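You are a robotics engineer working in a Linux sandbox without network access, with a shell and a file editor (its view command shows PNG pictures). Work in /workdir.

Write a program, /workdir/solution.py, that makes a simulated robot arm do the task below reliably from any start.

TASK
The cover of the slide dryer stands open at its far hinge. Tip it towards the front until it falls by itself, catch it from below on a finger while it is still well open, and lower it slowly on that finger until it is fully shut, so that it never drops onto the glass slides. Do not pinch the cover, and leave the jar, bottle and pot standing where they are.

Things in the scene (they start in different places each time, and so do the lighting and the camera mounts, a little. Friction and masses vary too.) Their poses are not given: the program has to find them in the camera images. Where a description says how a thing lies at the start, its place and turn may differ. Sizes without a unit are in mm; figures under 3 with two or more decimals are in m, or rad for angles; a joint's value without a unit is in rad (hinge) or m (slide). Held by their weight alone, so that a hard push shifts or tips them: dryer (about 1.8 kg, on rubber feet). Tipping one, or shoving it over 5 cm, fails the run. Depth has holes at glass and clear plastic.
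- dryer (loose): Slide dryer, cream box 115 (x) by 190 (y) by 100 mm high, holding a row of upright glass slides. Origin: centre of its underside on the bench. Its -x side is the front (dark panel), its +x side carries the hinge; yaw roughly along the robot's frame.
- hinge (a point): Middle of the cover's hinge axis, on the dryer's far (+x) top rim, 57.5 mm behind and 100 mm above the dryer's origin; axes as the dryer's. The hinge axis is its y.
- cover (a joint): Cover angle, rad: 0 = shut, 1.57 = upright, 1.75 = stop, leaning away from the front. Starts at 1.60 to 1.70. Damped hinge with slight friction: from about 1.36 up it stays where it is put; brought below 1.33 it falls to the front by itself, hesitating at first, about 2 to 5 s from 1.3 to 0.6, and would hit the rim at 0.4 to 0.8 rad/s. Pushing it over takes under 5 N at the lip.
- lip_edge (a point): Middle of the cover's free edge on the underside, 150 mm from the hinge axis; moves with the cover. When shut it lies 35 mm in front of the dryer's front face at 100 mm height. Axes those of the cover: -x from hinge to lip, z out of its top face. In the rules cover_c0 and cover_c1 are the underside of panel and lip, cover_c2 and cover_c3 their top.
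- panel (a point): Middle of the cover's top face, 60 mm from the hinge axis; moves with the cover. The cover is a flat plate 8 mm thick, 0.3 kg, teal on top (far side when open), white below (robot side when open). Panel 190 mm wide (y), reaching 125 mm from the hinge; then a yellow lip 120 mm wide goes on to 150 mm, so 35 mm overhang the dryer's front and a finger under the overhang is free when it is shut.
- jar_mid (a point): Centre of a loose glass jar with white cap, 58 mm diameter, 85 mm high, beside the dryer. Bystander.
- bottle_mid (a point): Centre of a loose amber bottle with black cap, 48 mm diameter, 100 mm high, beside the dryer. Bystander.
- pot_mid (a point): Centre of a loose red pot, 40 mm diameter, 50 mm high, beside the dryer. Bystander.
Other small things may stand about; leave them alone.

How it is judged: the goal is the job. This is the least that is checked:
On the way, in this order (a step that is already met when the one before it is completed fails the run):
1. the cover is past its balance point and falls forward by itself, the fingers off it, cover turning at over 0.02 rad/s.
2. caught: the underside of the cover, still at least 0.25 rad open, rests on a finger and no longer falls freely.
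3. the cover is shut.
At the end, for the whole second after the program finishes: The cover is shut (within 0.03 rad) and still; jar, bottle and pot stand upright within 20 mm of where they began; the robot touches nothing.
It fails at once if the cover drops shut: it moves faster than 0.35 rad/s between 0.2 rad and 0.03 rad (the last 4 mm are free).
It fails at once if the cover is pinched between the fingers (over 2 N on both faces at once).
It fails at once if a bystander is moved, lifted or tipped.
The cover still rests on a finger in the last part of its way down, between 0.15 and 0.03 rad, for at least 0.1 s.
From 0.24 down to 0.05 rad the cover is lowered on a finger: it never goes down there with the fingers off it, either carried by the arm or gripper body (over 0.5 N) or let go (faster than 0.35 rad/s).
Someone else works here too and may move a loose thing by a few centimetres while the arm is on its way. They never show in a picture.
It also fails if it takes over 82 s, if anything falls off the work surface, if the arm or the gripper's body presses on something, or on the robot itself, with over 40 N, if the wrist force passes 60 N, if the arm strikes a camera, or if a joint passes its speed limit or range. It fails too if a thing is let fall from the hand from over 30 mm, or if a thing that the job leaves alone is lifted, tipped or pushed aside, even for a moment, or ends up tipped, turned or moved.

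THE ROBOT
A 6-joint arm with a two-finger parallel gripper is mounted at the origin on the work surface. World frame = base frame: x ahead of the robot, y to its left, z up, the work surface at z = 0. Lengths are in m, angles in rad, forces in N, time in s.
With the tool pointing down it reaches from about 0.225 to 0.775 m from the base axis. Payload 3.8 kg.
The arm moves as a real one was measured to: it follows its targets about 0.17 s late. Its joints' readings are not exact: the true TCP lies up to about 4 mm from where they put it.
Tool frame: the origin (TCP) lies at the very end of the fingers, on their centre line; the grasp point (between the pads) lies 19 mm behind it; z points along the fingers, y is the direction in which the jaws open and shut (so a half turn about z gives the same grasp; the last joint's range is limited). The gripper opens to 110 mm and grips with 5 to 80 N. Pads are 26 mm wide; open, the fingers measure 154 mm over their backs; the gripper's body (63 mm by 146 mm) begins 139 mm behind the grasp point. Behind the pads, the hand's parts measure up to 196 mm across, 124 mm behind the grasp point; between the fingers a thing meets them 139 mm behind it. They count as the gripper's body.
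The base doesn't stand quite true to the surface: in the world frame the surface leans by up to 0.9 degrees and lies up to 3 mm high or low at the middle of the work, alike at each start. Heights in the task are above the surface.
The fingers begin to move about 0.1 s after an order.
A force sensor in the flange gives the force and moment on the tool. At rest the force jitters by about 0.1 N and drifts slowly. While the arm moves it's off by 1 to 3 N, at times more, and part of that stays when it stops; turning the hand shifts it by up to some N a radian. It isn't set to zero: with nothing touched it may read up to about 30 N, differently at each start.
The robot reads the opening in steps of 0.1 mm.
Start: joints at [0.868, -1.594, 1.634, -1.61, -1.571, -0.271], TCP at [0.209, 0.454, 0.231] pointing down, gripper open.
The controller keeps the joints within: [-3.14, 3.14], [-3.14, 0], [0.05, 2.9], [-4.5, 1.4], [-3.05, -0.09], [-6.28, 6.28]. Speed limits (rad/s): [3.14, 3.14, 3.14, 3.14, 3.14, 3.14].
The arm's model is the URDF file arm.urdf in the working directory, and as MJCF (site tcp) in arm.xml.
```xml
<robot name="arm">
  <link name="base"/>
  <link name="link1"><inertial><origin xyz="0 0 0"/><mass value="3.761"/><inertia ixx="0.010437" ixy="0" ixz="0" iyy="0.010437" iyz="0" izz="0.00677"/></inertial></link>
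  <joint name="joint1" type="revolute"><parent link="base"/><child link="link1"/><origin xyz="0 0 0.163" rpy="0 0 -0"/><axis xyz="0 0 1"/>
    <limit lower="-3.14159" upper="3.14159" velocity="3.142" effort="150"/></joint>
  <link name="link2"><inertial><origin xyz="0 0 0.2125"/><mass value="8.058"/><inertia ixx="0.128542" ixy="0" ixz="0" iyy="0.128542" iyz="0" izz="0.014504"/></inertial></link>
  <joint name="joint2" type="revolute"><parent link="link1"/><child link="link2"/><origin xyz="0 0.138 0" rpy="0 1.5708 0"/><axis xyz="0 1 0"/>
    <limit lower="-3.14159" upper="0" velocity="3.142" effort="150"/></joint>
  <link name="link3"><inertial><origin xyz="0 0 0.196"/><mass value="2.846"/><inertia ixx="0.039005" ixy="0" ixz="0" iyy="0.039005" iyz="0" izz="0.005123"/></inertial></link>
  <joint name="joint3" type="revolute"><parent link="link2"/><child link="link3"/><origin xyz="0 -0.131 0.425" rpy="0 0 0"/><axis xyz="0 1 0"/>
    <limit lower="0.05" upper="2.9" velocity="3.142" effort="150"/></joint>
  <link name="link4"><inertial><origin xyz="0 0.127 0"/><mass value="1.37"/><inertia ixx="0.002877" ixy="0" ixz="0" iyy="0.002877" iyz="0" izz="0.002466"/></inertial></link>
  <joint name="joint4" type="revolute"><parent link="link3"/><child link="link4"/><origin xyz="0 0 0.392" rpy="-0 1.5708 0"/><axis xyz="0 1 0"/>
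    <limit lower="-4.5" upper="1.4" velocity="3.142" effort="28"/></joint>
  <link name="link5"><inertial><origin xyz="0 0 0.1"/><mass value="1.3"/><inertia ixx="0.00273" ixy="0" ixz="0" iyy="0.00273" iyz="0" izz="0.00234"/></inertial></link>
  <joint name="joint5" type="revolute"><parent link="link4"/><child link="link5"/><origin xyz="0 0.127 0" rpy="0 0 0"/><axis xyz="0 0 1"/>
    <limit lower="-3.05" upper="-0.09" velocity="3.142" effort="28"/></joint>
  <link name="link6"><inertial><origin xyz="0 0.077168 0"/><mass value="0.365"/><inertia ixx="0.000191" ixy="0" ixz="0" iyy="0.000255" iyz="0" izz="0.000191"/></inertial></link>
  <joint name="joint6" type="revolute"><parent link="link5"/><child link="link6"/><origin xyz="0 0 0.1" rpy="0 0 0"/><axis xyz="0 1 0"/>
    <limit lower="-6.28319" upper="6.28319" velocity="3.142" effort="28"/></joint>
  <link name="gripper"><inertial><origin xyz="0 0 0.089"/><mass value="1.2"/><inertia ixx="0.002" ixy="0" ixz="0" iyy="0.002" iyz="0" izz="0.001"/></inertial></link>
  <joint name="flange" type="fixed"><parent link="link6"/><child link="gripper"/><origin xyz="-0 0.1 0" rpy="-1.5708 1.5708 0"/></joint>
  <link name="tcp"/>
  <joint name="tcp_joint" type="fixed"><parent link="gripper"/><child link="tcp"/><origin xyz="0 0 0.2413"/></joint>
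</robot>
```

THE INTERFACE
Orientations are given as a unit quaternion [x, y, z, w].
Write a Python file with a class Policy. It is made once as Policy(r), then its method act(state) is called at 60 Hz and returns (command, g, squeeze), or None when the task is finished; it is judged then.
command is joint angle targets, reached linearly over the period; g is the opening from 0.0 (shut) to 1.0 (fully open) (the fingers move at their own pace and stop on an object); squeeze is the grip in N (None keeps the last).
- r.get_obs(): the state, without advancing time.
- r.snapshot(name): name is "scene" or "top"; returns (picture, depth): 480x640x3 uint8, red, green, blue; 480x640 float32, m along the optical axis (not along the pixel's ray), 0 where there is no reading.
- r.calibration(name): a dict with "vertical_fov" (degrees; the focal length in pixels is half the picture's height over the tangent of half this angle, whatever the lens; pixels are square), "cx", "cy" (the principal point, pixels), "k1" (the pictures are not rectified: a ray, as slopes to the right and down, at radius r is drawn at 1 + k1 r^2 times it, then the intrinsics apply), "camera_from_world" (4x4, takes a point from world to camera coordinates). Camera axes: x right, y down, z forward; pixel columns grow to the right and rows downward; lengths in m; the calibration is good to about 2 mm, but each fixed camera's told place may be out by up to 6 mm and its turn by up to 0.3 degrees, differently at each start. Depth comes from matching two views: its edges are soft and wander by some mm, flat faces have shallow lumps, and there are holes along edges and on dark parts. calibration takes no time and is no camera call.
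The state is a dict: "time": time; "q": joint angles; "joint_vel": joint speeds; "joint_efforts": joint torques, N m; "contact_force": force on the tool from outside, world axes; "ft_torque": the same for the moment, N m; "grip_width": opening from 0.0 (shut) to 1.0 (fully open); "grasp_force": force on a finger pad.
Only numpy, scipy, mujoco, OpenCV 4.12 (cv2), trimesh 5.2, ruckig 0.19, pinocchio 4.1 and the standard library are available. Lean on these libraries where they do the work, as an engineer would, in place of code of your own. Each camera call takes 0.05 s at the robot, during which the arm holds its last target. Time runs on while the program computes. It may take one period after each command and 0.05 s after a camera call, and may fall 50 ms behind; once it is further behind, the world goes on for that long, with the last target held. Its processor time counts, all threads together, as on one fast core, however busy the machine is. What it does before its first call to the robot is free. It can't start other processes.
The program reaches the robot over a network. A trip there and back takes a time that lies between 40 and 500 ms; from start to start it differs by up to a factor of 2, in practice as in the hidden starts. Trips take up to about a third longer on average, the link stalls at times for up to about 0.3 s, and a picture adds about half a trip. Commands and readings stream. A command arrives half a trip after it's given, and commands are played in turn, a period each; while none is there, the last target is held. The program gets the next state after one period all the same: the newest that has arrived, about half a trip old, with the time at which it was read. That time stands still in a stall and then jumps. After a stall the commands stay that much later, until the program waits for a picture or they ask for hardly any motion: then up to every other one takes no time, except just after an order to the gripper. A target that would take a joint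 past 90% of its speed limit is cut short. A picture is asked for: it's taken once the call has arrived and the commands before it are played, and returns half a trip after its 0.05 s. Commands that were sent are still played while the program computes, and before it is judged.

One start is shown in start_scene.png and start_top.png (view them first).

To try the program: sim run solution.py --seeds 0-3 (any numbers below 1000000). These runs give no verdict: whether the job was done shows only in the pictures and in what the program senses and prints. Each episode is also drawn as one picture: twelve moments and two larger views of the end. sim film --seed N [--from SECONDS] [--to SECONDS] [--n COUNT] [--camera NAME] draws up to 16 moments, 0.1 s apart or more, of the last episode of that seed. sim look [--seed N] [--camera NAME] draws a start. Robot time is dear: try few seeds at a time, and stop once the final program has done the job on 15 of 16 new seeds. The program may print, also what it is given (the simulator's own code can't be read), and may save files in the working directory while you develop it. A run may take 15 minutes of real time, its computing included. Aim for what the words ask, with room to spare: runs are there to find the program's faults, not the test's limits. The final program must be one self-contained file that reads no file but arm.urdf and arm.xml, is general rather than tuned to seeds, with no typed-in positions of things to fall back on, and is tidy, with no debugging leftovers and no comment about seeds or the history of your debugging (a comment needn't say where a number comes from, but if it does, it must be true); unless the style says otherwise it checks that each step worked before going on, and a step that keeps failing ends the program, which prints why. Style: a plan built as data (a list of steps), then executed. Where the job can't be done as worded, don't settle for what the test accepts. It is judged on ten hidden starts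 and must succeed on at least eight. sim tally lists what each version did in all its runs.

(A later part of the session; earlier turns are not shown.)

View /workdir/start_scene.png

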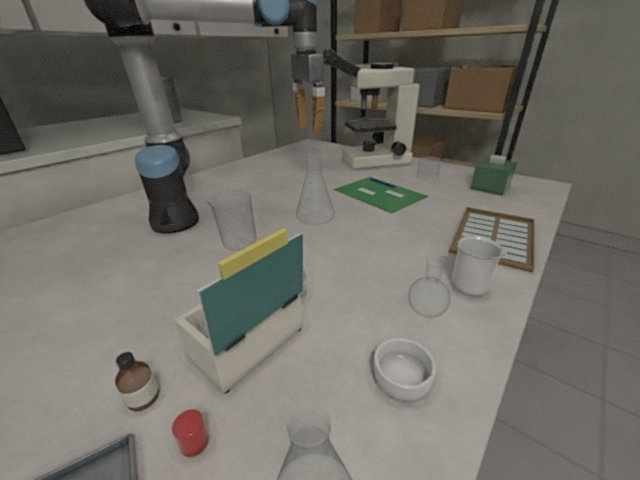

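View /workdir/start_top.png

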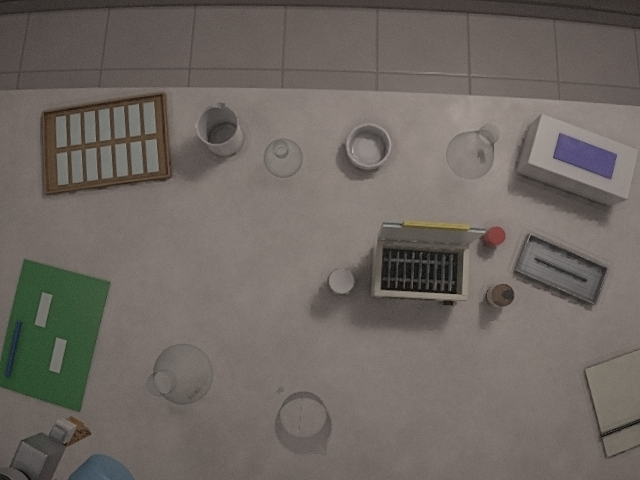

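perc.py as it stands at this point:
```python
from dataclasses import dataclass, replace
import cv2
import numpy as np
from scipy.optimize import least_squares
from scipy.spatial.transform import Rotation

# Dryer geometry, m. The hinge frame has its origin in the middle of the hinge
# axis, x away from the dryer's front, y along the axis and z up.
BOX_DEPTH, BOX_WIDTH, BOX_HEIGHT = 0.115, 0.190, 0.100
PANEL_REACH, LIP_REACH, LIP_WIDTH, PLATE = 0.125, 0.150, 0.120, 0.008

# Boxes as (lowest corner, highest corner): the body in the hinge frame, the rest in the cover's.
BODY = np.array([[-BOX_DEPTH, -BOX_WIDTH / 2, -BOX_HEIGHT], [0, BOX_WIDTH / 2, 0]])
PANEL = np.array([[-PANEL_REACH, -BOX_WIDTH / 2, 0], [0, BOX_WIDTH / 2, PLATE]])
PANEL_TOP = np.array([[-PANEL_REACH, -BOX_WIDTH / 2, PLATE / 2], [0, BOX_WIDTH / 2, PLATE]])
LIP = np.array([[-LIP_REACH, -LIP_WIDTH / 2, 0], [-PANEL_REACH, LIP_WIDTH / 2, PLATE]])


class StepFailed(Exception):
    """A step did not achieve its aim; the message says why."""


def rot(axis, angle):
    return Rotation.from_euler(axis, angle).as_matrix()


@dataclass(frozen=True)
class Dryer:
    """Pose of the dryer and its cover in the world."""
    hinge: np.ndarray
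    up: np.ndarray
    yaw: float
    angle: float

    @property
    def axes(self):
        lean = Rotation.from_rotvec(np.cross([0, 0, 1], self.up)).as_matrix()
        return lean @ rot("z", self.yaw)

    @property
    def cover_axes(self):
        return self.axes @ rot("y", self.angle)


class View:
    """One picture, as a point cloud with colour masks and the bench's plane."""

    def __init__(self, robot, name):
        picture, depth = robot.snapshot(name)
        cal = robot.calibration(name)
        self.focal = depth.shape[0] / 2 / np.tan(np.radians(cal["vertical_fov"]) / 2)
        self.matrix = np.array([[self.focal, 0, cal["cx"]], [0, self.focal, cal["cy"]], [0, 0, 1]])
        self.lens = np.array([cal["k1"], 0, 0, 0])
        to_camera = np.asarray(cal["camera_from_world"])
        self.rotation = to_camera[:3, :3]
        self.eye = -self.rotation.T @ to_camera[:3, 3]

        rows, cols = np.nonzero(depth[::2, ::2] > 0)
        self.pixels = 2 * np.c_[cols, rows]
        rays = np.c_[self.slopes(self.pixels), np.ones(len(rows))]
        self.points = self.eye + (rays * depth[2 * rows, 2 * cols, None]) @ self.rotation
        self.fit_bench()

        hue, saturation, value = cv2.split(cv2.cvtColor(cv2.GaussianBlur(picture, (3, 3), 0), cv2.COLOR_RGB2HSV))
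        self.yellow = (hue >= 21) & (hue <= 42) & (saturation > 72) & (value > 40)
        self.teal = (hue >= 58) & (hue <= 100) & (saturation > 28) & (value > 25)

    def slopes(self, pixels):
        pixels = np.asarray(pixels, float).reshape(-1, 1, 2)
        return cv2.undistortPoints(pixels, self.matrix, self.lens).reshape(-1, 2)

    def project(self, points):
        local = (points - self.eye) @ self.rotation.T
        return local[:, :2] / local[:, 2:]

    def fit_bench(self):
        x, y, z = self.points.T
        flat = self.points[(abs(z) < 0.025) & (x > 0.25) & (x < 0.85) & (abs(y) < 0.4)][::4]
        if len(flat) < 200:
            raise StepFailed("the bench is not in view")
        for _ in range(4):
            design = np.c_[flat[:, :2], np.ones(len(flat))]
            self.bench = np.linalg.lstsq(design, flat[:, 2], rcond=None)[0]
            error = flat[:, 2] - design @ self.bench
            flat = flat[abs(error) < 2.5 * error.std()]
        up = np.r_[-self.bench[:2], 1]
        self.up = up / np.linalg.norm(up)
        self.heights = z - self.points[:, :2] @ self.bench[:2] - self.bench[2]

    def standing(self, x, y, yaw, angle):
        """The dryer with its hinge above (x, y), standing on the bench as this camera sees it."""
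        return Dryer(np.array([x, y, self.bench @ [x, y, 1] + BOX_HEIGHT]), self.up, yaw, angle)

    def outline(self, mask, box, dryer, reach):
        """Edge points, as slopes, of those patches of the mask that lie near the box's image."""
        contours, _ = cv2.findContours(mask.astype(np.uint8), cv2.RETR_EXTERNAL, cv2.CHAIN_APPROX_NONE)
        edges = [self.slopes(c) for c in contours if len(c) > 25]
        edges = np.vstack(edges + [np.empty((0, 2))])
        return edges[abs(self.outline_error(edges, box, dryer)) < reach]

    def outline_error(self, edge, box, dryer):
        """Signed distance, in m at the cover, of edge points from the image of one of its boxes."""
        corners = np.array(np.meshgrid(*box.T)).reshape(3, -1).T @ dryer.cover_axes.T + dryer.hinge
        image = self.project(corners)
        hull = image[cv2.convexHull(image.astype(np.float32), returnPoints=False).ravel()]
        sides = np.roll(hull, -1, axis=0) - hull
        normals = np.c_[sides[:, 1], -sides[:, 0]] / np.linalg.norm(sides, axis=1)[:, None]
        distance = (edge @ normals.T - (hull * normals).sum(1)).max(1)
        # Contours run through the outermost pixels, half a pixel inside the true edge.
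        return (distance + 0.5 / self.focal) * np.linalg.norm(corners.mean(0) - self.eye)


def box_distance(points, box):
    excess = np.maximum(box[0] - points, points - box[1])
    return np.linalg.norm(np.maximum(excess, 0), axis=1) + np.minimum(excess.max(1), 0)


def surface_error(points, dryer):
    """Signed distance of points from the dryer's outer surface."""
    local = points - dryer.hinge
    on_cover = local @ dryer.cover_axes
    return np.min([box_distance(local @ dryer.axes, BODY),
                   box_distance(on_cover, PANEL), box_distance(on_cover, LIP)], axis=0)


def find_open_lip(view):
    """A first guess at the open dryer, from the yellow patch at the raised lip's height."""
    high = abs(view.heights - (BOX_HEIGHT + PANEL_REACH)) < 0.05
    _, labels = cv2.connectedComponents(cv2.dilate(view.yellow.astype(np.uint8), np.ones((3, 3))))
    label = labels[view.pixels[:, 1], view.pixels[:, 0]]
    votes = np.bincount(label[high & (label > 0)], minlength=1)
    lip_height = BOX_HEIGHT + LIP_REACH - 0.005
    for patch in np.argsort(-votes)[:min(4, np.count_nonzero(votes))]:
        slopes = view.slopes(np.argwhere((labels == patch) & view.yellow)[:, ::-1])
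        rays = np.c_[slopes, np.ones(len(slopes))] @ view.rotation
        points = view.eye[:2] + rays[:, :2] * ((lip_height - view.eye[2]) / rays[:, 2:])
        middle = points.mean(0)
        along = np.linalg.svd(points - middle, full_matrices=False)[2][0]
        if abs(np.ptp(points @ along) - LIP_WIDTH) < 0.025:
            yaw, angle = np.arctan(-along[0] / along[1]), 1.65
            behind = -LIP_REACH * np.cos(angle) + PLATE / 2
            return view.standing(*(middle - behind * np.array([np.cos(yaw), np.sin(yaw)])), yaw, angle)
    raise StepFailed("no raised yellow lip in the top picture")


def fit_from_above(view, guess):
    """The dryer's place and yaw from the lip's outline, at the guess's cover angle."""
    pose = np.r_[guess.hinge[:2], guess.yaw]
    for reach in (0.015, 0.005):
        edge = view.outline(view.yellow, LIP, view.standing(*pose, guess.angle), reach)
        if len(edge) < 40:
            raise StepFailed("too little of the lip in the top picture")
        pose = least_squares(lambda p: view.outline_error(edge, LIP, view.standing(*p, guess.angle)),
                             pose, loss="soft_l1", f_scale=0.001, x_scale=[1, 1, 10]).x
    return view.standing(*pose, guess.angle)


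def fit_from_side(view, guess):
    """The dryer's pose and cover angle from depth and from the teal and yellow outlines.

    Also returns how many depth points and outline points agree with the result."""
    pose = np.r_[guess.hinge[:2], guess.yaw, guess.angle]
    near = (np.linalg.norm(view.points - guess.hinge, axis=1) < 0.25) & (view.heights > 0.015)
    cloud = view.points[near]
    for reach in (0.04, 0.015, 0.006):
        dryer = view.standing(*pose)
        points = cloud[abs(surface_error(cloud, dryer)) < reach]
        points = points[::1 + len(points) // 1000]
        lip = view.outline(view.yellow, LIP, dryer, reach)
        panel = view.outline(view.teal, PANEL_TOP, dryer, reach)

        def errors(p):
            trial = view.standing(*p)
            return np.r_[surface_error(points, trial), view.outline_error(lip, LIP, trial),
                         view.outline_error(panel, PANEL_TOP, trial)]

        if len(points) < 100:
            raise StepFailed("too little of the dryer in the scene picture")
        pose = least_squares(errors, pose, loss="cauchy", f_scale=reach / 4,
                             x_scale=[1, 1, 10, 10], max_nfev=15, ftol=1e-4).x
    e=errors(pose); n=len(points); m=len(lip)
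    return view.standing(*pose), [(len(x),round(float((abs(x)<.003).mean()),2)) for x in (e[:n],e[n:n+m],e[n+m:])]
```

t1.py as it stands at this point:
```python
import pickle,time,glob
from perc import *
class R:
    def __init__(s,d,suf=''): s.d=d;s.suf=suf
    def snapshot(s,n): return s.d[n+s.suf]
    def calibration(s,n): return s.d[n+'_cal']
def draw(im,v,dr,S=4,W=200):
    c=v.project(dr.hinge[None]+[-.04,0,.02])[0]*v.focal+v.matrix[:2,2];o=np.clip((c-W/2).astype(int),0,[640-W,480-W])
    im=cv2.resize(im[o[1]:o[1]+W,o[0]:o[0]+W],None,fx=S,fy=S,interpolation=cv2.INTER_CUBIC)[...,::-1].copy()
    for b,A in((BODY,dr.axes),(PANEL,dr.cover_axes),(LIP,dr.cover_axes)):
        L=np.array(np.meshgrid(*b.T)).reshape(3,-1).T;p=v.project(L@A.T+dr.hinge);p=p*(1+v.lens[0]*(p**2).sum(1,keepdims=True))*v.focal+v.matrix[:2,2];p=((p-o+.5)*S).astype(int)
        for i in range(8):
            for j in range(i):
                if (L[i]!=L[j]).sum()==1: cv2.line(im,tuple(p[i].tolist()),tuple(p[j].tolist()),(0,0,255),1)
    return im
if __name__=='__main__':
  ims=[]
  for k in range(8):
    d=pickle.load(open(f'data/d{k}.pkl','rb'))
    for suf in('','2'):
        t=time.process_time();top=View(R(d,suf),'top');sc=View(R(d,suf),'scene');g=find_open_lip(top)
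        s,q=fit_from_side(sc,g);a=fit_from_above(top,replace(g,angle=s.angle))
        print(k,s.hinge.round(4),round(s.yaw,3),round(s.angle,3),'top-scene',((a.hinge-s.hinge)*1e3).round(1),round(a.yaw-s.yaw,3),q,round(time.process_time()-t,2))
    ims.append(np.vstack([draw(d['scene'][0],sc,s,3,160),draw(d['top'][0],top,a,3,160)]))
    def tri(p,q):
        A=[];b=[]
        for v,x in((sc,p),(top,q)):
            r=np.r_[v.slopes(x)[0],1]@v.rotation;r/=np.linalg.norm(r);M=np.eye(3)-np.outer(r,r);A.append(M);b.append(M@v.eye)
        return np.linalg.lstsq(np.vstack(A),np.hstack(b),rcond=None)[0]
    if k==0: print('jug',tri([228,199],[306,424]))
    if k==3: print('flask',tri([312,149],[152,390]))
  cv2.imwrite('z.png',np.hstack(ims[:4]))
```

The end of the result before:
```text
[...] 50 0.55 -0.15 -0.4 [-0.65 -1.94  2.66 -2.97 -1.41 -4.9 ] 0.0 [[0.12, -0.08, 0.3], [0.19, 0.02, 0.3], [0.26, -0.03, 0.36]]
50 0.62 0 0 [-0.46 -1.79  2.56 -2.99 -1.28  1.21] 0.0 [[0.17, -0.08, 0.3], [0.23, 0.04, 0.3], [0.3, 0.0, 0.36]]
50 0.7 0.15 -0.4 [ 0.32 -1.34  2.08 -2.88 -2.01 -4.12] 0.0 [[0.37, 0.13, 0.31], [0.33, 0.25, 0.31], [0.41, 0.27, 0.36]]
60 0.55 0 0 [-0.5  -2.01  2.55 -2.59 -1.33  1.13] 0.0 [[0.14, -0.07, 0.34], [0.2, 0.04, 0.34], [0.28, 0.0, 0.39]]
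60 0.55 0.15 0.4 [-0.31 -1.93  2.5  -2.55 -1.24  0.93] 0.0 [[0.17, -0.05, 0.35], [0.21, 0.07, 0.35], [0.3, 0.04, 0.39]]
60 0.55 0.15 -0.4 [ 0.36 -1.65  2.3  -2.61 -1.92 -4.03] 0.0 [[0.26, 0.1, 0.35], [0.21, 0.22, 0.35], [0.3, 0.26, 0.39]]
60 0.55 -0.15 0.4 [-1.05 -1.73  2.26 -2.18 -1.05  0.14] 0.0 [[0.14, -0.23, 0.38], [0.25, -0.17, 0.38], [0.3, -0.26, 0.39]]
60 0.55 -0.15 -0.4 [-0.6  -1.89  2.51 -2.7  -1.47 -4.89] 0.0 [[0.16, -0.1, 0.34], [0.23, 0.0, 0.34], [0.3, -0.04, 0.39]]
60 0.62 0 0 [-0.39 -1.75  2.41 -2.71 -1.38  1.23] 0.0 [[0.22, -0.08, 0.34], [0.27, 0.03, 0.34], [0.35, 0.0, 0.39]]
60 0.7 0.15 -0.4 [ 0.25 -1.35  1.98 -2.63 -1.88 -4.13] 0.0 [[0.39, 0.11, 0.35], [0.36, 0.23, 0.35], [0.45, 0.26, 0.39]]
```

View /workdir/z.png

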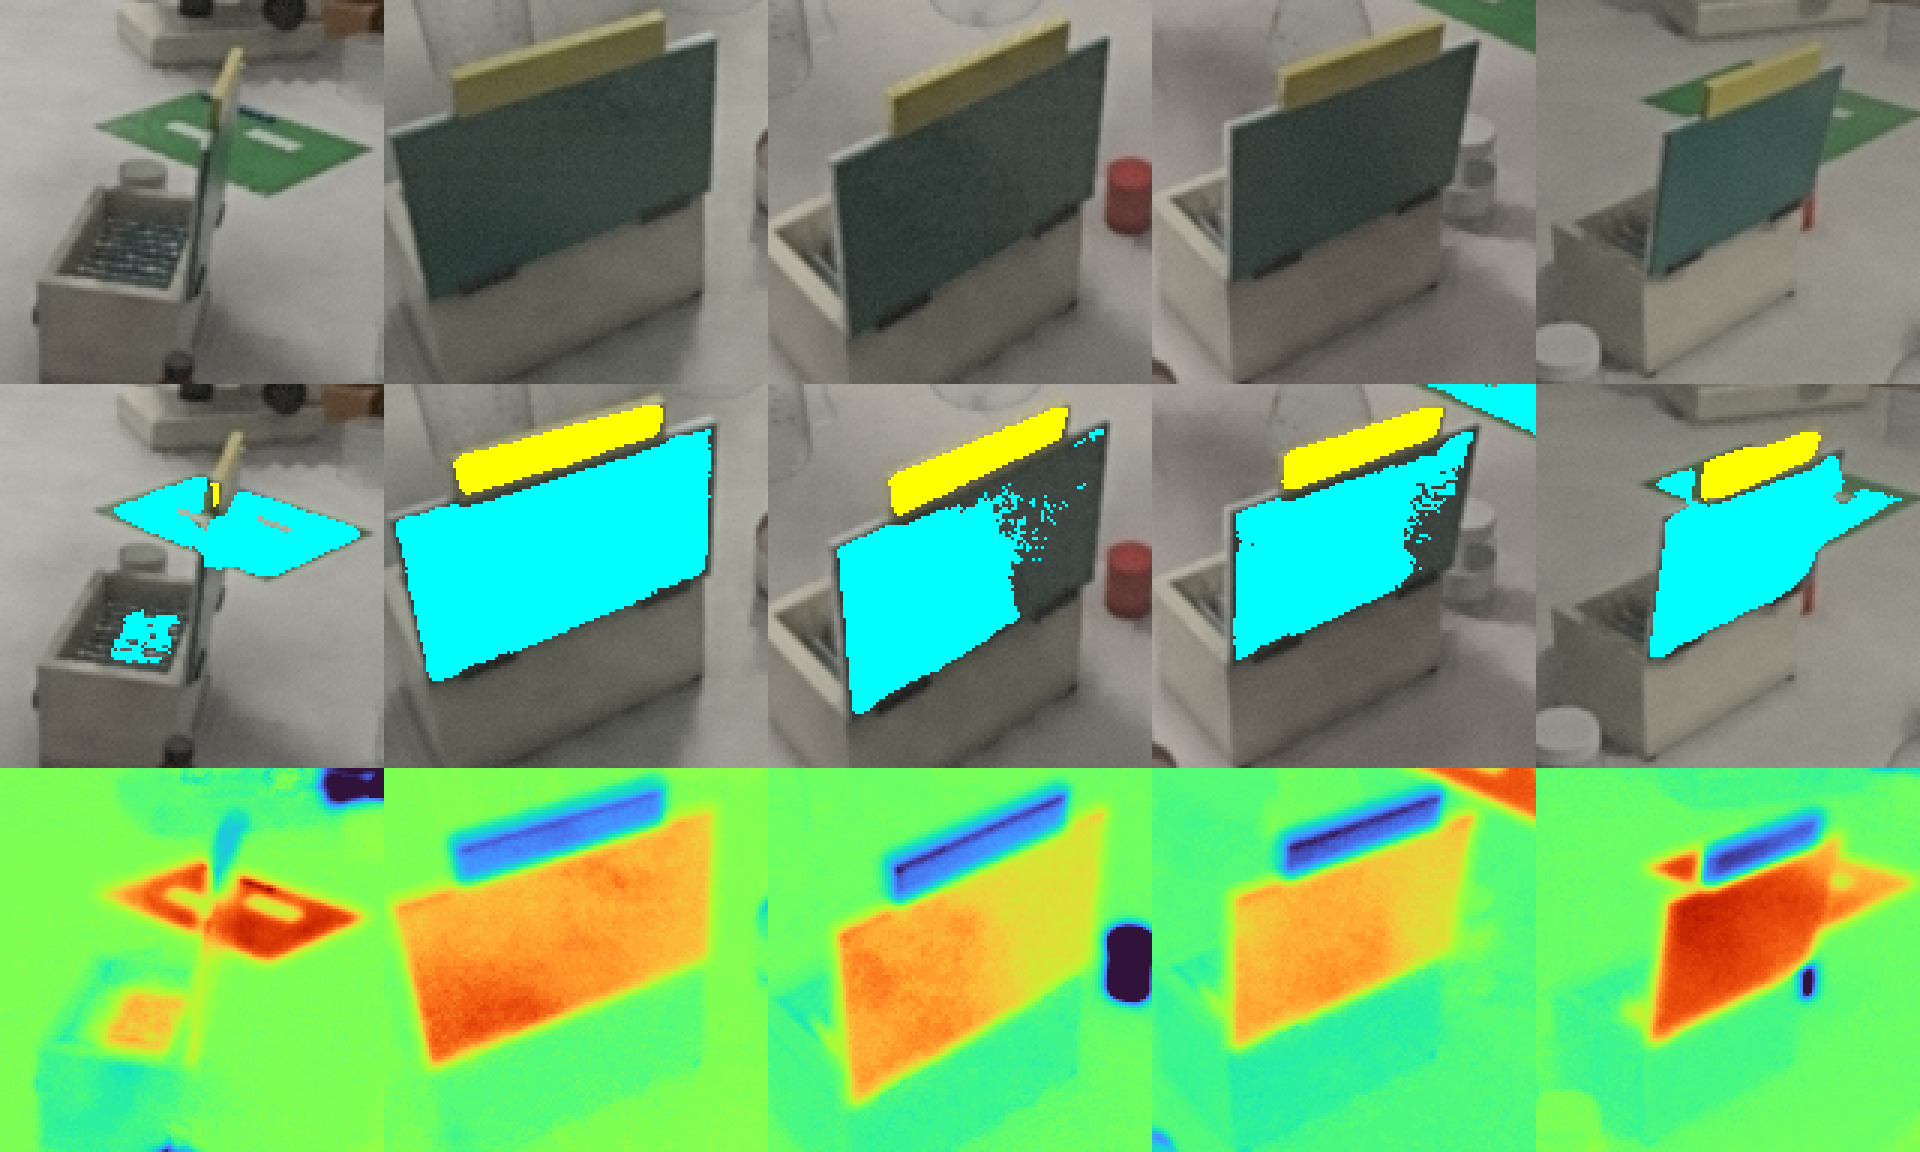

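```bash
cd /workdir; cat > solution.py <<'E'
"""Shut the slide dryer's cover gently.

The open jaws straddle the raised lip. The far finger tips the cover past its balance
point and stops; the cover falls by itself onto the near finger, which is already
waiting below it. That finger then follows the lip's arc down until the cover is shut.
"""
from dataclasses import astuple, dataclass, replace
from itertools import product

import cv2
import mujoco
import numpy as np
import ruckig
from scipy.optimize import least_squares
from scipy.spatial.transform import Rotation

PERIOD = 1 / 60
FULL_GAP = 0.110        # m, jaws fully open
SQUEEZE = 5.0           # N, the least there is: nothing is gripped
FORCE_LIMIT = 15.0      # N of change in the wrist force that stops a move
TRAVEL_HEIGHT = 0.34    # m, fingertips above the open cover and the glassware

# Dryer geometry, m. The hinge frame has its origin in the middle of the hinge axis,
# x away from the dryer's front, y along the axis and z up.
BOX_DEPTH, BOX_WIDTH, BOX_HEIGHT = 0.115, 0.190, 0.100
PANEL_REACH, LIP_REACH, LIP_WIDTH, PLATE = 0.125, 0.150, 0.120, 0.008

# Boxes as (lowest corner, highest corner): the body in the hinge frame, the rest in the cover's.
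BODY = np.array([[-BOX_DEPTH, -BOX_WIDTH / 2, -BOX_HEIGHT], [0, BOX_WIDTH / 2, 0]])
PANEL = np.array([[-PANEL_REACH, -BOX_WIDTH / 2, 0], [0, BOX_WIDTH / 2, PLATE]])
LIP = np.array([[-LIP_REACH, -LIP_WIDTH / 2, 0], [-PANEL_REACH, LIP_WIDTH / 2, PLATE]])


class Failure(Exception):
    """Something did not work; the message says what."""


def rot_y(angle):
    return Rotation.from_rotvec([0, angle, 0]).as_matrix()


def rot_z(angle):
    return Rotation.from_rotvec([0, 0, angle]).as_matrix()


def turn_between(axes, target):
    return Rotation.from_matrix(target @ axes.T).as_rotvec()


# ------------------------------------------------------------------ the plan

@dataclass(frozen=True)
class Hand:
    """A pose of the hand, relative to the lip's lower edge at a given cover angle."""
    angle: float | None   # rad, that cover angle; None stands for the one last seen
    pitch: float          # rad, of the fingers below the horizontal, pointing at the dryer
    gap: float            # m, between the pads
    lead: float           # m, from the edge to the near pad; 0 when the lip rests on it
    depth: float          # m, by which the fingertips reach past the edge


@dataclass(frozen=True)
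class Move:
    to: Hand
    speed: float          # m/s


@dataclass(frozen=True)
class Step:
    """Moves, then a check. While the check fails, `retry` is run and it is checked again."""
    name: str
    moves: tuple
    check: str
    retry: tuple = ()
    tries: int = 3


STEEP, SHALLOW = np.radians(70), np.radians(50)
NARROW_GAP = 0.060
# At the shallow pitch this puts the fingertip about midway under the 35 mm overhang.
DEPTH = 0.029

ABOVE = Hand(None, STEEP, FULL_GAP, lead=(FULL_GAP - PLATE) / 2, depth=-0.065)
ASTRIDE = replace(ABOVE, depth=DEPTH)
BEHIND = Hand(None, STEEP, NARROW_GAP, lead=NARROW_GAP - PLATE - 0.008, depth=DEPTH)
TIPPED = replace(BEHIND, angle=1.22, lead=NARROW_GAP - PLATE)
LOW = Hand(0.40, SHALLOW, FULL_GAP, lead=0.0, depth=DEPTH)
SHUT = replace(LOW, angle=0.0)
RELEASED = replace(SHUT, lead=0.010)
WITHDRAWN = replace(SHUT, lead=0.025, depth=-0.070)

PLAN = [
    Step("find the dryer", (), "locate"),
    Step("go above the lip", (Move(ABOVE, 0.25),), "check_in_place",
         retry=(Move(ABOVE, 0.10),), tries=4),
    Step("straddle the lip", (Move(ASTRIDE, 0.06),), "check_in_place",
         retry=(Move(ABOVE, 0.06), Move(ASTRIDE, 0.06))),
    Step("tip the cover and catch it", (Move(BEHIND, 0.04), Move(TIPPED, 0.025)), "check_caught",
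         retry=(Move(replace(TIPPED, angle=1.12), 0.025),), tries=2),
    Step("lower the cover", (Move(LOW, 0.025),), "check_resting"),
    Step("shut the cover", (Move(SHUT, 0.012), Move(RELEASED, 0.008)), "check_shut",
         retry=(Move(replace(RELEASED, lead=0.018), 0.008),), tries=2),
    Step("withdraw", (Move(WITHDRAWN, 0.06),), "check_shut"),
]


# ------------------------------------------------------------------ perception

@dataclass(frozen=True)
class Dryer:
    """The pose of the dryer and its cover in the world."""
    hinge: np.ndarray
    lean: np.ndarray      # rotation that takes the vertical to the bench's normal
    yaw: float
    angle: float

    @property
    def axes(self):
        return self.lean @ rot_z(self.yaw)

    @property
    def cover_axes(self):
        return self.axes @ rot_y(self.angle)

    @property
    def lip_edge(self):
        return self.hinge - LIP_REACH * self.cover_axes[:, 0]

    def tool_pose(self, hand):
        """TCP position and axes for a hand pose. Tool y runs from the near pad to the far one."""
        along, sideways, across = (self.axes @ rot_y(hand.pitch)).T
        edge = replace(self, angle=hand.angle).lip_edge
        position = edge + hand.depth * along + (hand.gap / 2 - hand.lead) * across
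        return position, np.c_[sideways, across, along]


class View:
    """One picture: its point cloud, its yellow pixels and the bench's plane."""

    def __init__(self, robot, name):
        picture, depth = robot.snapshot(name)
        cal = robot.calibration(name)
        self.focal = depth.shape[0] / 2 / np.tan(np.radians(cal["vertical_fov"]) / 2)
        self.matrix = np.array([[self.focal, 0, cal["cx"]], [0, self.focal, cal["cy"]], [0, 0, 1]])
        self.lens = np.array([cal["k1"], 0, 0, 0])
        to_camera = np.asarray(cal["camera_from_world"])
        self.rotation = to_camera[:3, :3]
        self.eye = -self.rotation.T @ to_camera[:3, 3]

        rows, cols = np.nonzero(depth[::2, ::2] > 0)
        self.pixels = 2 * np.c_[cols, rows]
        self.points = self.eye + self.rays(self.pixels) * depth[2 * rows, 2 * cols, None]
        self.bench = self.fit_bench()
        self.heights = self.points[:, 2] - self.points[:, :2] @ self.bench[:2] - self.bench[2]
        self.lean = Rotation.from_rotvec([self.bench[1], -self.bench[0], 0]).as_matrix()

        hsv = cv2.cvtColor(cv2.GaussianBlur(picture, (3, 3), 0), cv2.COLOR_RGB2HSV)
        self.yellow = cv2.inRange(hsv, (21, 68, 40), (42, 255, 255))

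    def slopes(self, pixels):
        pixels = np.asarray(pixels, float).reshape(-1, 1, 2)
        return cv2.undistortPoints(pixels, self.matrix, self.lens).reshape(-1, 2)

    def rays(self, pixels):
        return np.c_[self.slopes(pixels), np.ones(len(pixels))] @ self.rotation

    def project(self, points):
        local = (points - self.eye) @ self.rotation.T
        return local[:, :2] / local[:, 2:]

    def fit_bench(self):
        """Coefficients (a, b, c) of the plane z = a x + b y + c, within the arm's reach."""
        in_reach = np.linalg.norm(self.points[:, :2], axis=1) < 0.85
        flat = self.points[in_reach & (abs(self.points[:, 2]) < 0.025)][::4]
        if len(flat) < 200:
            raise Failure("the bench is not in view")
        for _ in range(4):
            design = np.c_[flat[:, :2], np.ones(len(flat))]
            plane = np.linalg.lstsq(design, flat[:, 2], rcond=None)[0]
            error = flat[:, 2] - design @ plane
            flat = flat[abs(error) < 2.5 * error.std()]
        return plane

    def standing(self, x, y, yaw, angle):
        """A dryer with its hinge above (x, y), on the bench as this camera sees it."""
        return Dryer(np.array([x, y, self.bench @ [x, y, 1] + BOX_HEIGHT]), self.lean, yaw, angle)

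    def lip_outline(self, dryer, reach):
        """Edge points of yellow patches, as slopes, within `reach` of the lip's expected outline."""
        contours, _ = cv2.findContours(self.yellow, cv2.RETR_EXTERNAL, cv2.CHAIN_APPROX_NONE)
        edge = np.vstack([np.empty((0, 2))] + [self.slopes(c) for c in contours if len(c) > 25])
        return edge[abs(self.outline_error(edge, dryer)) < reach]

    def outline_error(self, edge, dryer):
        """Signed distance of edge points from the lip's outline, in m at the lip."""
        corners = np.array(list(product(*LIP.T))) @ dryer.cover_axes.T + dryer.hinge
        image = self.project(corners)
        hull = image[cv2.convexHull(image.astype(np.float32), returnPoints=False).ravel()]
        sides = np.roll(hull, -1, axis=0) - hull
        normals = np.c_[sides[:, 1], -sides[:, 0]] / np.linalg.norm(sides, axis=1)[:, None]
        distance = (edge @ normals.T - (hull * normals).sum(1)).max(1)
        # A contour runs through the outermost pixels, half a pixel inside the true edge.
        return (distance + 0.5 / self.focal) * np.linalg.norm(corners.mean(0) - self.eye)

    def surface_error(self, points, dryer):
        """Distance of points from the nearest face of the dryer that is turned to this camera."""
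        nearest = np.full(len(points), np.inf)
        cover_axes = dryer.cover_axes
        for box, axes in ((BODY, dryer.axes), (PANEL, cover_axes), (LIP, cover_axes)):
            local, eye = (points - dryer.hinge) @ axes, (self.eye - dryer.hinge) @ axes
            outside = (local - np.clip(local, *box)) ** 2
            for axis in np.flatnonzero((eye < box[0]) | (eye > box[1])):
                level = np.clip(eye[axis], *box[:, axis])
                squared = outside[:, axis - 1] + outside[:, axis - 2] + (local[:, axis] - level) ** 2
                nearest = np.minimum(nearest, squared)
        return np.sqrt(nearest)


def find_raised_lip(view):
    """A first guess at the open dryer, from a lip-sized yellow patch at the raised lip's height."""
    _, labels = cv2.connectedComponents(cv2.dilate(view.yellow, np.ones((3, 3))))
    label = labels[view.pixels[:, 1], view.pixels[:, 0]]
    raised = abs(view.heights - (BOX_HEIGHT + PANEL_REACH)) < 0.05
    votes = np.bincount(label[raised & (label > 0)], minlength=1)
    for patch in np.argsort(-votes)[:np.count_nonzero(votes)]:
        rays = view.rays(np.argwhere((labels == patch) & (view.yellow > 0))[:, ::-1])
        points = view.eye[:2] + rays[:, :2] * (BOX_HEIGHT + LIP_REACH - view.eye[2]) / rays[:, 2:]
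        middle = points.mean(0)
        along = np.linalg.svd(points - middle, full_matrices=False)[2][0]
        if abs(np.ptp(points @ along) - LIP_WIDTH) < 0.025:
            yaw, angle = np.arctan(-along[0] / along[1]), 1.65
            behind = PLATE / 2 - LIP_REACH * np.cos(angle)
            return view.standing(*(middle - behind * rot_z(yaw)[:2, 0]), yaw, angle)
    raise Failure("no raised yellow lip in the top picture")


def fit_from_above(view, guess):
    """The dryer's place and yaw from the lip's outline, at the guess's cover angle."""
    pose = np.r_[guess.hinge[:2], guess.yaw]
    for reach in (0.015, 0.005):
        edge = view.lip_outline(view.standing(*pose, guess.angle), reach)
        if len(edge) < 40:
            raise Failure("too little of the lip in the top picture")
        pose = least_squares(lambda p: view.outline_error(edge, view.standing(*p, guess.angle)),
                             pose, loss="soft_l1", f_scale=0.001, x_scale=[1, 1, 10]).x
    return view.standing(*pose, guess.angle)


def fit_from_side(view, guess, usable):
    """The dryer's pose and cover angle from the usable depth points and the lip's outline."""
    near = np.linalg.norm(view.points - guess.hinge, axis=1) < 0.25
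    cloud = view.points[near & usable & (view.heights > 0.015)]
    sample = cloud[::1 + len(cloud) // 400]

    # Since the guess was made, the cover may have swung or the dryer been shifted.
    x, y = guess.hinge[:2]
    shifts = np.linspace(-0.06, 0.06, 9)
    starts = [(x, y, guess.yaw, angle) for angle in np.arange(0, 1.76, 0.05)]
    starts += [(x + dx, y + dy, guess.yaw, guess.angle) for dx, dy in product(shifts, shifts)]
    pose = min(starts, key=lambda p: np.minimum(view.surface_error(sample, view.standing(*p)), 0.015).sum())

    def errors(trial, points, edge):
        dryer = view.standing(*trial)
        return np.r_[view.surface_error(points, dryer), view.outline_error(edge, dryer)]

    for reach in (0.025, 0.012, 0.006):
        dryer = view.standing(*pose)
        points = cloud[view.surface_error(cloud, dryer) < reach]
        if len(points) < 200:
            raise Failure("too little of the dryer in the scene picture")
        data = points[::1 + len(points) // 1000], view.lip_outline(dryer, reach)
        pose = least_squares(errors, pose, args=data, loss="cauchy", f_scale=reach / 3,
                             x_scale=[1, 1, 10, 10], max_nfev=20, ftol=1e-4).x
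    dryer = view.standing(*pose)

    # Most of what is seen in and around the dryer's volume must lie on its surface.
    local = (cloud - dryer.hinge) @ dryer.axes
    around = (abs(local[:, 1]) < BOX_WIDTH / 2 + 0.01) & (abs(local[:, 0] + BOX_DEPTH / 2) < LIP_REACH * 0.7)
    agreement = np.mean(view.surface_error(cloud[around], dryer) < 0.005)
    if not agreement > 0.55:
        raise Failure(f"only {agreement:.0%} of the scene picture's depth fits the dryer")
    return dryer


# ------------------------------------------------------------------ the arm

class Arm:
    """Forward and inverse kinematics."""

    def __init__(self):
        self.model = mujoco.MjModel.from_xml_path("arm.xml")
        self.data = mujoco.MjData(self.model)
        self.tcp = self.model.site("tcp").id

    def pose(self, q):
        self.data.qpos[:] = q
        mujoco.mj_kinematics(self.model, self.data)
        return self.data.site_xpos[self.tcp].copy(), self.data.site_xmat[self.tcp].reshape(3, 3).copy()

    def solve(self, position, axes, q):
        """Joint angles for a TCP pose close to that of `q`."""
        jacobian = np.zeros((6, 6))
        for _ in range(10):
            at, turned = self.pose(q)
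            error = np.r_[position - at, turn_between(turned, axes)]
            if abs(error).max() < 1e-6:
                low, high = self.model.jnt_range.T
                if np.all((low < q) & (q < high)):
                    return q
                break
            mujoco.mj_comPos(self.model, self.data)
            mujoco.mj_jacSite(self.model, self.data, jacobian[:3], jacobian[3:], self.tcp)
            q = q + np.linalg.lstsq(jacobian, error, rcond=1e-4)[0]
        raise Failure(f"the arm cannot reach {np.round(position, 3)}")


def progress(length, speed):
    """Fractions of a path, one for each period, with a smooth start and stop."""
    order, trajectory = ruckig.InputParameter(1), ruckig.Trajectory(1)
    order.target_position = [1.0]
    rate = speed / max(length, 0.002)
    order.max_velocity, order.max_acceleration, order.max_jerk = [rate], [2.5 * rate], [12 * rate]
    ruckig.Ruckig(1).calculate(order, trajectory)
    times = np.linspace(0, trajectory.duration, int(np.ceil(trajectory.duration / PERIOD)) + 1)
    return [trajectory.at_time(t)[0][0] for t in times[1:]]


# ------------------------------------------------------------------ execution

class Policy:
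    """Runs PLAN. Methods that take time are generators that yield once per period."""

    def __init__(self, robot):
        self.arm = Arm()
        self.robot = robot
        self.state = robot.get_obs()
        self.q = np.array(self.state["q"], float)
        self.gap = FULL_GAP
        self.hand = None      # the last hand pose; None until the hand is at the dryer
        self.seen = None      # the dryer as the scene camera last saw it
        self.offset = None    # from where that camera puts things to where the arm finds them
        self.script = self.run(PLAN)

    def act(self, state):
        self.state = state
        try:
            next(self.script)
        except StopIteration:
            return None
        return self.q, self.gap / FULL_GAP, SQUEEZE

    def run(self, plan):
        for step in plan:
            try:
                yield from self.run_step(step)
            except Failure as failure:
                print(f"stopped, could not {step.name}: {failure}")
                return
            print(f"{self.state['time']:.1f} s: {step.name}: done, cover at {self.seen.angle:.2f} rad")

    def run_step(self, step):
        for attempt in range(step.tries):
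            for move in step.retry if attempt else step.moves:
                yield from self.move(move)
            try:
                yield from getattr(self, step.check)()
                return
            except Failure as failure:
                if attempt == step.tries - 1:
                    raise
                print(f"{step.name}: {failure}; trying again")

    @property
    def dryer(self):
        return replace(self.seen, hinge=self.seen.hinge + self.offset)

    # Motion

    def move(self, move):
        """Go to a hand pose. A change of cover angle takes the hand along the lip's arc."""
        dryer = self.dryer
        goal = move.to if move.to.angle is not None else replace(move.to, angle=dryer.angle)
        if self.hand is None:
            position, axes = self.arm.pose(self.q)
            raised = np.r_[position[:2], max(position[2], TRAVEL_HEIGHT)]
            yield from self.follow(lambda s: (raised, axes, self.gap), move.speed)
            self.hand = goal
        start, end = np.array(astuple(self.hand)), np.array(astuple(goal))

        def path(s):
            hand = Hand(*(start + s * (end - start)))
            return *dryer.tool_pose(hand), hand.gap

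        yield from self.follow(path, move.speed)
        self.hand = goal

    def follow(self, path, speed):
        """Track path(s) = (position, axes, gap) for s from 0 to 1, blending in from the present target."""
        position, axes = self.arm.pose(self.q)
        shift, twist = position - path(0)[0], turn_between(path(0)[1], axes)

        def blended(s):
            position, axes, gap = path(s)
            return position + (1 - s) * shift, Rotation.from_rotvec((1 - s) * twist).as_matrix() @ axes, gap

        length = np.linalg.norm(np.diff([blended(s)[0] for s in np.linspace(0, 1, 9)], axis=0), axis=1).sum()
        length = max(length, 0.2 * np.linalg.norm(twist), abs(path(1)[2] - self.gap))
        unloaded = np.array(self.state["contact_force"])
        for s in progress(length, speed):
            force = np.linalg.norm(self.state["contact_force"] - unloaded)
            if force > FORCE_LIMIT:
                self.q = np.array(self.state["q"], float)
                yield
                raise Failure(f"the hand met something ({force:.0f} N)")
            position, axes, self.gap = blended(s)
            self.q = self.arm.solve(position, axes, self.q)
            yield

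    def wait(self, seconds):
        for _ in range(round(seconds / PERIOD)):
            yield

    def settle(self):
        """Wait until the readings show the arm and the jaws at their targets."""
        for _ in range(round(3 / PERIOD)):
            yield
            if (abs(self.state["q"] - self.q).max() < 0.001
                    and abs(self.state["grip_width"] * FULL_GAP - self.gap) < 0.002):
                return
        raise Failure("the arm or the jaws did not reach their target")

    # Looking

    def look(self):
        """Update the dryer's pose from the scene camera, leaving out points on the hand."""
        yield from self.settle()
        view = View(self.robot, "scene")
        position, axes = self.arm.pose(self.q)
        x, y, z = ((view.points + self.offset - position) @ axes).T
        fingers = (abs(x) < 0.03) & (abs(y) < self.gap / 2 + 0.04) & (z < 0.01)
        body = (abs(x) < 0.06) & (abs(y) < 0.12) & (z < -0.11)
        self.seen = fit_from_side(view, self.seen, ~(fingers | body))

    def locate(self):
        """Find the open dryer with both cameras and split the difference between them."""
        yield from self.settle()
        top, scene = View(self.robot, "top"), View(self.robot, "scene")
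        guess = find_raised_lip(top)
        side = fit_from_side(scene, guess, usable=True)
        above = fit_from_above(top, replace(guess, angle=side.angle))
        if np.linalg.norm(above.hinge - side.hinge) > 0.025 or abs(above.yaw - side.yaw) > 0.1:
            raise Failure("the two cameras disagree about the dryer's pose")
        self.seen, self.offset = side, (above.hinge - side.hinge) / 2

    # Checks: each raises Failure unless the step before it has worked

    def check_in_place(self):
        """The cover is still open, and where it was when the hand set off."""
        aimed_at = replace(self.seen, angle=self.hand.angle)
        yield from self.look()
        moved = np.linalg.norm(self.seen.lip_edge - aimed_at.lip_edge)
        if moved > 0.008 or abs(self.seen.yaw - aimed_at.yaw) > 0.08:
            raise Failure(f"the lip has moved by {1000 * moved:.0f} mm")
        if self.seen.angle < 1.4:
            raise Failure("the cover no longer stands open")

    def check_caught(self):
        """The cover has left the far finger and come to rest on the near one."""
        deadline = self.state["time"] + 8.0
        yield from self.wait(1.0)
        yield from self.look()
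        while self.state["time"] < deadline:
            before = self.seen.angle
            yield from self.wait(0.3)
            yield from self.look()
            if self.seen.angle < self.hand.angle - 0.15 and abs(self.seen.angle - before) < 0.02:
                self.match_lip_to_pad()
                return
        raise Failure(f"the cover has not fallen onto the finger (seen at {self.seen.angle:.2f} rad)")

    def check_resting(self):
        """The cover has followed the finger down."""
        yield from self.look()
        self.match_lip_to_pad()

    def match_lip_to_pad(self):
        """The lip must lie on the near pad; what little it seems to be off is calibration error."""
        position, axes = self.arm.pose(self.state["q"])
        sideways, across, along = (self.dryer.lip_edge - position) @ axes
        off_pad = across + self.state["grip_width"] * FULL_GAP / 2
        if abs(off_pad) > 0.018 or along > -0.005 or abs(sideways) > LIP_WIDTH / 2:
            raise Failure(f"the lip is not on the finger (cover at {self.seen.angle:.2f} rad)")
        self.offset = self.offset - off_pad * axes[:, 1]
        self.hand = replace(self.hand, angle=self.seen.angle, lead=0.0)

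    def check_shut(self):
        """The cover lies flat."""
        yield from self.look()
        if abs(self.seen.angle) > 0.03:
            raise Failure(f"the cover is still {self.seen.angle:.2f} rad open")
E
cat > t1.py <<'E'
import pickle,time,glob
from solution import *
class R:
    def __init__(s,d,suf=''): s.d=d;s.suf=suf
    def snapshot(s,n): return s.d[n+s.suf]
    def calibration(s,n): return s.d[n+'_cal']
    def get_obs(s): return s.d['obs']
def draw(im,v,dr,S=4,W=200):
    c=v.project(dr.hinge[None]+[-.06,0,.02])[0]*v.focal+v.matrix[:2,2];o=np.clip((c-W/2).astype(int),0,[640-W,480-W])
    im=cv2.resize(im[o[1]:o[1]+W,o[0]:o[0]+W],None,fx=S,fy=S,interpolation=cv2.INTER_CUBIC)[...,::-1].copy()
    for b,A in((BODY,dr.axes),(PANEL,dr.cover_axes),(LIP,dr.cover_axes)):
        L=np.array(np.meshgrid(*b.T)).reshape(3,-1).T;p=v.project(L@A.T+dr.hinge);p=p*(1+v.lens[0]*(p**2).sum(1,keepdims=True))*v.focal+v.matrix[:2,2];p=((p-o+.5)*S).astype(int)
        for i in range(8):
            for j in range(i):
                if (L[i]!=L[j]).sum()==1: cv2.line(im,tuple(p[i].tolist()),tuple(p[j].tolist()),(0,0,255),1)
    return im
if __name__=='__main__':
  rng=np.random.default_rng(0)
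  for k in range(8):
    d=pickle.load(open(f'data/d{k}.pkl','rb'))
    for suf in('','2'):
        t=time.process_time();top=View(R(d,suf),'top');sc=View(R(d,suf),'scene');g=find_raised_lip(top)
        s=fit_from_side(sc,g,True);a=fit_from_above(top,replace(g,angle=s.angle));t=time.process_time()-t
        worst=0
        for i in range(8):
            try: b=fit_from_side(sc,replace(s,hinge=s.hinge+np.r_[rng.uniform(-.05,.05,2),0],yaw=s.yaw+rng.uniform(-.2,.2)),True);worst=max(worst,np.linalg.norm(b.lip_edge-s.lip_edge))
            except Failure as f: print(f)
        print(k,s.hinge.round(4),round(s.yaw,3),round(s.angle,3),'top-scene',((a.hinge-s.hinge)*1e3).round(1),round(a.yaw-s.yaw,3),round(t,2),'perturbed',round(worst*1e3,1))
    # kinematic dry run
    p=Policy(R(d));p.state=dict(p.state);list(p.locate());Q=[]
    for st in PLAN:
        for m in st.moves:
            for _ in p.move(m): Q.append(p.q)
        if 'tip' in st.name: p.hand=replace(p.hand,angle=.87,lead=0)
    Q=np.array(Q);print('   T',len(Q)/60,'vmax',(abs(np.diff(Q,axis=0)).max(0)*60).round(2),Q.min(0).round(2),Q.max(0).round(2))
  m=(sc.heights>.15)&(sc.points[:,1]>.5)&(sc.points[:,0]>.3)&(sc.points[:,1]<.9);print('microscope',np.percentile(sc.points[m],[1,99],axis=0))
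E
python t1.py
```

```text
0 [0.6296 0.1726 0.0943] 0.368 1.605 top-scene [-2.2  8.5  2. ] 0.018 0.09 perturbed 1.5
0 [0.6294 0.1725 0.0942] 0.368 1.602 top-scene [-1.7  9.   2.2] 0.019 0.08 perturbed 0.0
   T 23.333333333333332 vmax [0.61 0.27 0.57 0.51 0.14 0.96] [-0.39 -2.11  1.33 -3.   -1.57 -0.27] [ 0.87 -1.44  2.52 -1.33 -1.12  1.24]
1 [ 0.5713 -0.0257  0.0974] 0.097 1.673 top-scene [ 1.7 -5.7  6.9] 0.002 0.07 perturbed 0.0
1 [ 0.5715 -0.0256  0.0974] 0.099 1.679 top-scene [ 2.5 -5.5  6.8] -0.001 0.07 perturbed 0.0
   T 24.183333333333334 vmax [0.68 0.39 0.57 0.59 0.17 0.84] [-1.12 -2.56  1.33 -2.73 -1.57 -0.27] [ 0.87 -1.57  2.64 -1.33 -0.92  1.15]
2 [ 0.6214 -0.0711  0.0972] -0.166 1.67 top-scene [ 9.5 -3.3  5.5] -0.002 0.07 perturbed 0.0
2 [ 0.6214 -0.071   0.0972] -0.165 1.669 top-scene [ 9.4 -3.4  5.5] -0.004 0.07 perturbed 0.0
   T 24.416666666666668 vmax [0.65 0.38 0.57 0.51 0.11 0.89] [-0.63 -2.2   1.33 -3.05 -1.57 -0.27] [ 0.87 -1.47  2.57 -1.33 -1.28  1.39]
3 [ 0.6072 -0.1425  0.1062] -0.351 1.656 top-scene [ 6.8  0.5 -6.8] -0.003 0.07 perturbed 0.2
3 [ 0.607  -0.1425  0.1062] -0.353 1.656 top-scene [ 6.8  0.5 -6.8] 0.002 0.07 perturbed 0.0
   T 24.533333333333335 vmax [0.67 0.42 0.57 0.51 0.12 0.9 ] [-0.61 -2.18  1.33 -3.06 -1.57 -0.27] [ 0.87 -1.48  2.55 -1.33 -1.41  1.47]
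4 [0.6844 0.0738 0.0975] -0.088 1.651 top-scene [ 2.3 -1.  -5.9] -0.007 0.08 perturbed 20.4
4 [0.6844 0.0735 0.0975] -0.091 1.652 top-scene [ 2.1 -0.7 -6. ] -0.003 0.07 perturbed 0.0
   T 24.066666666666666 vmax [0.58 0.36 0.57 0.51 0.14 0.98] [-0.08 -1.87  1.33 -3.12 -1.59 -0.27] [ 0.87 -1.32  2.43 -1.33 -1.49  1.58]
5 [ 0.6788 -0.1071  0.1035] -0.198 1.624 top-scene [-2.7 -2.7  2.9] -0.006 0.08 perturbed 0.0
5 [ 0.679  -0.107   0.1035] -0.2 1.623 top-scene [-2.6 -3.   2.9] -0.004 0.07 perturbed 0.0
   T 24.366666666666667 vmax [0.64 0.39 0.57 0.51 0.11 0.85] [-0.57 -1.97  1.33 -3.07 -1.57 -0.27] [ 0.87 -1.36  2.46 -1.33 -1.33  1.4 ]
6 [ 0.6394 -0.009   0.1033] -0.252 1.695 top-scene [  1.6  -0.6 -12. ] -0.005 0.07 perturbed 0.0
6 [ 0.6392 -0.0089  0.1034] -0.25 1.704 top-scene [  1.8  -1.  -12.3] -0.009 0.07 perturbed 0.0
   T 24.433333333333334 vmax [0.61 0.36 0.57 0.51 0.14 0.98] [-0.21 -2.02  1.33 -3.11 -1.63 -0.27] [ 0.87 -1.43  2.51 -1.33 -1.49  1.63]
7 [0.6235 0.1424 0.0968] -0.22 1.686 top-scene [ 4.  -7.4 -1.6] 0.002 0.07 perturbed 0.0
7 [0.6234 0.1421 0.0967] -0.222 1.74 top-scene [ 2.1 -5.9 -1.5] 0.008 0.06 perturbed 0.0
   T 24.2 vmax [0.5  0.31 0.57 0.51 0.17 1.07] [ 0.05 -1.84  1.33 -3.05 -1.93 -0.27] [ 0.87 -1.41  2.39 -1.33 -1.53  2.01]
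Traceback (most recent call last):
  File "/workdir/t1.py", line 36, in <module>
    m=(sc.heights>.15)&(sc.points[:,1]>.5)&(sc.points[:,0]>.3)&(sc.points[:,1]<.9);print('microscope',np.percentile(sc.points[m],[1,99],axis=0))
                                                                                                      ~~~~~~~~~~~~~^^^^^^^^^^^^^^^^^^^^^^^^^^^^
IndexError: index -1 is out of bounds for axis 0 with size 0
```

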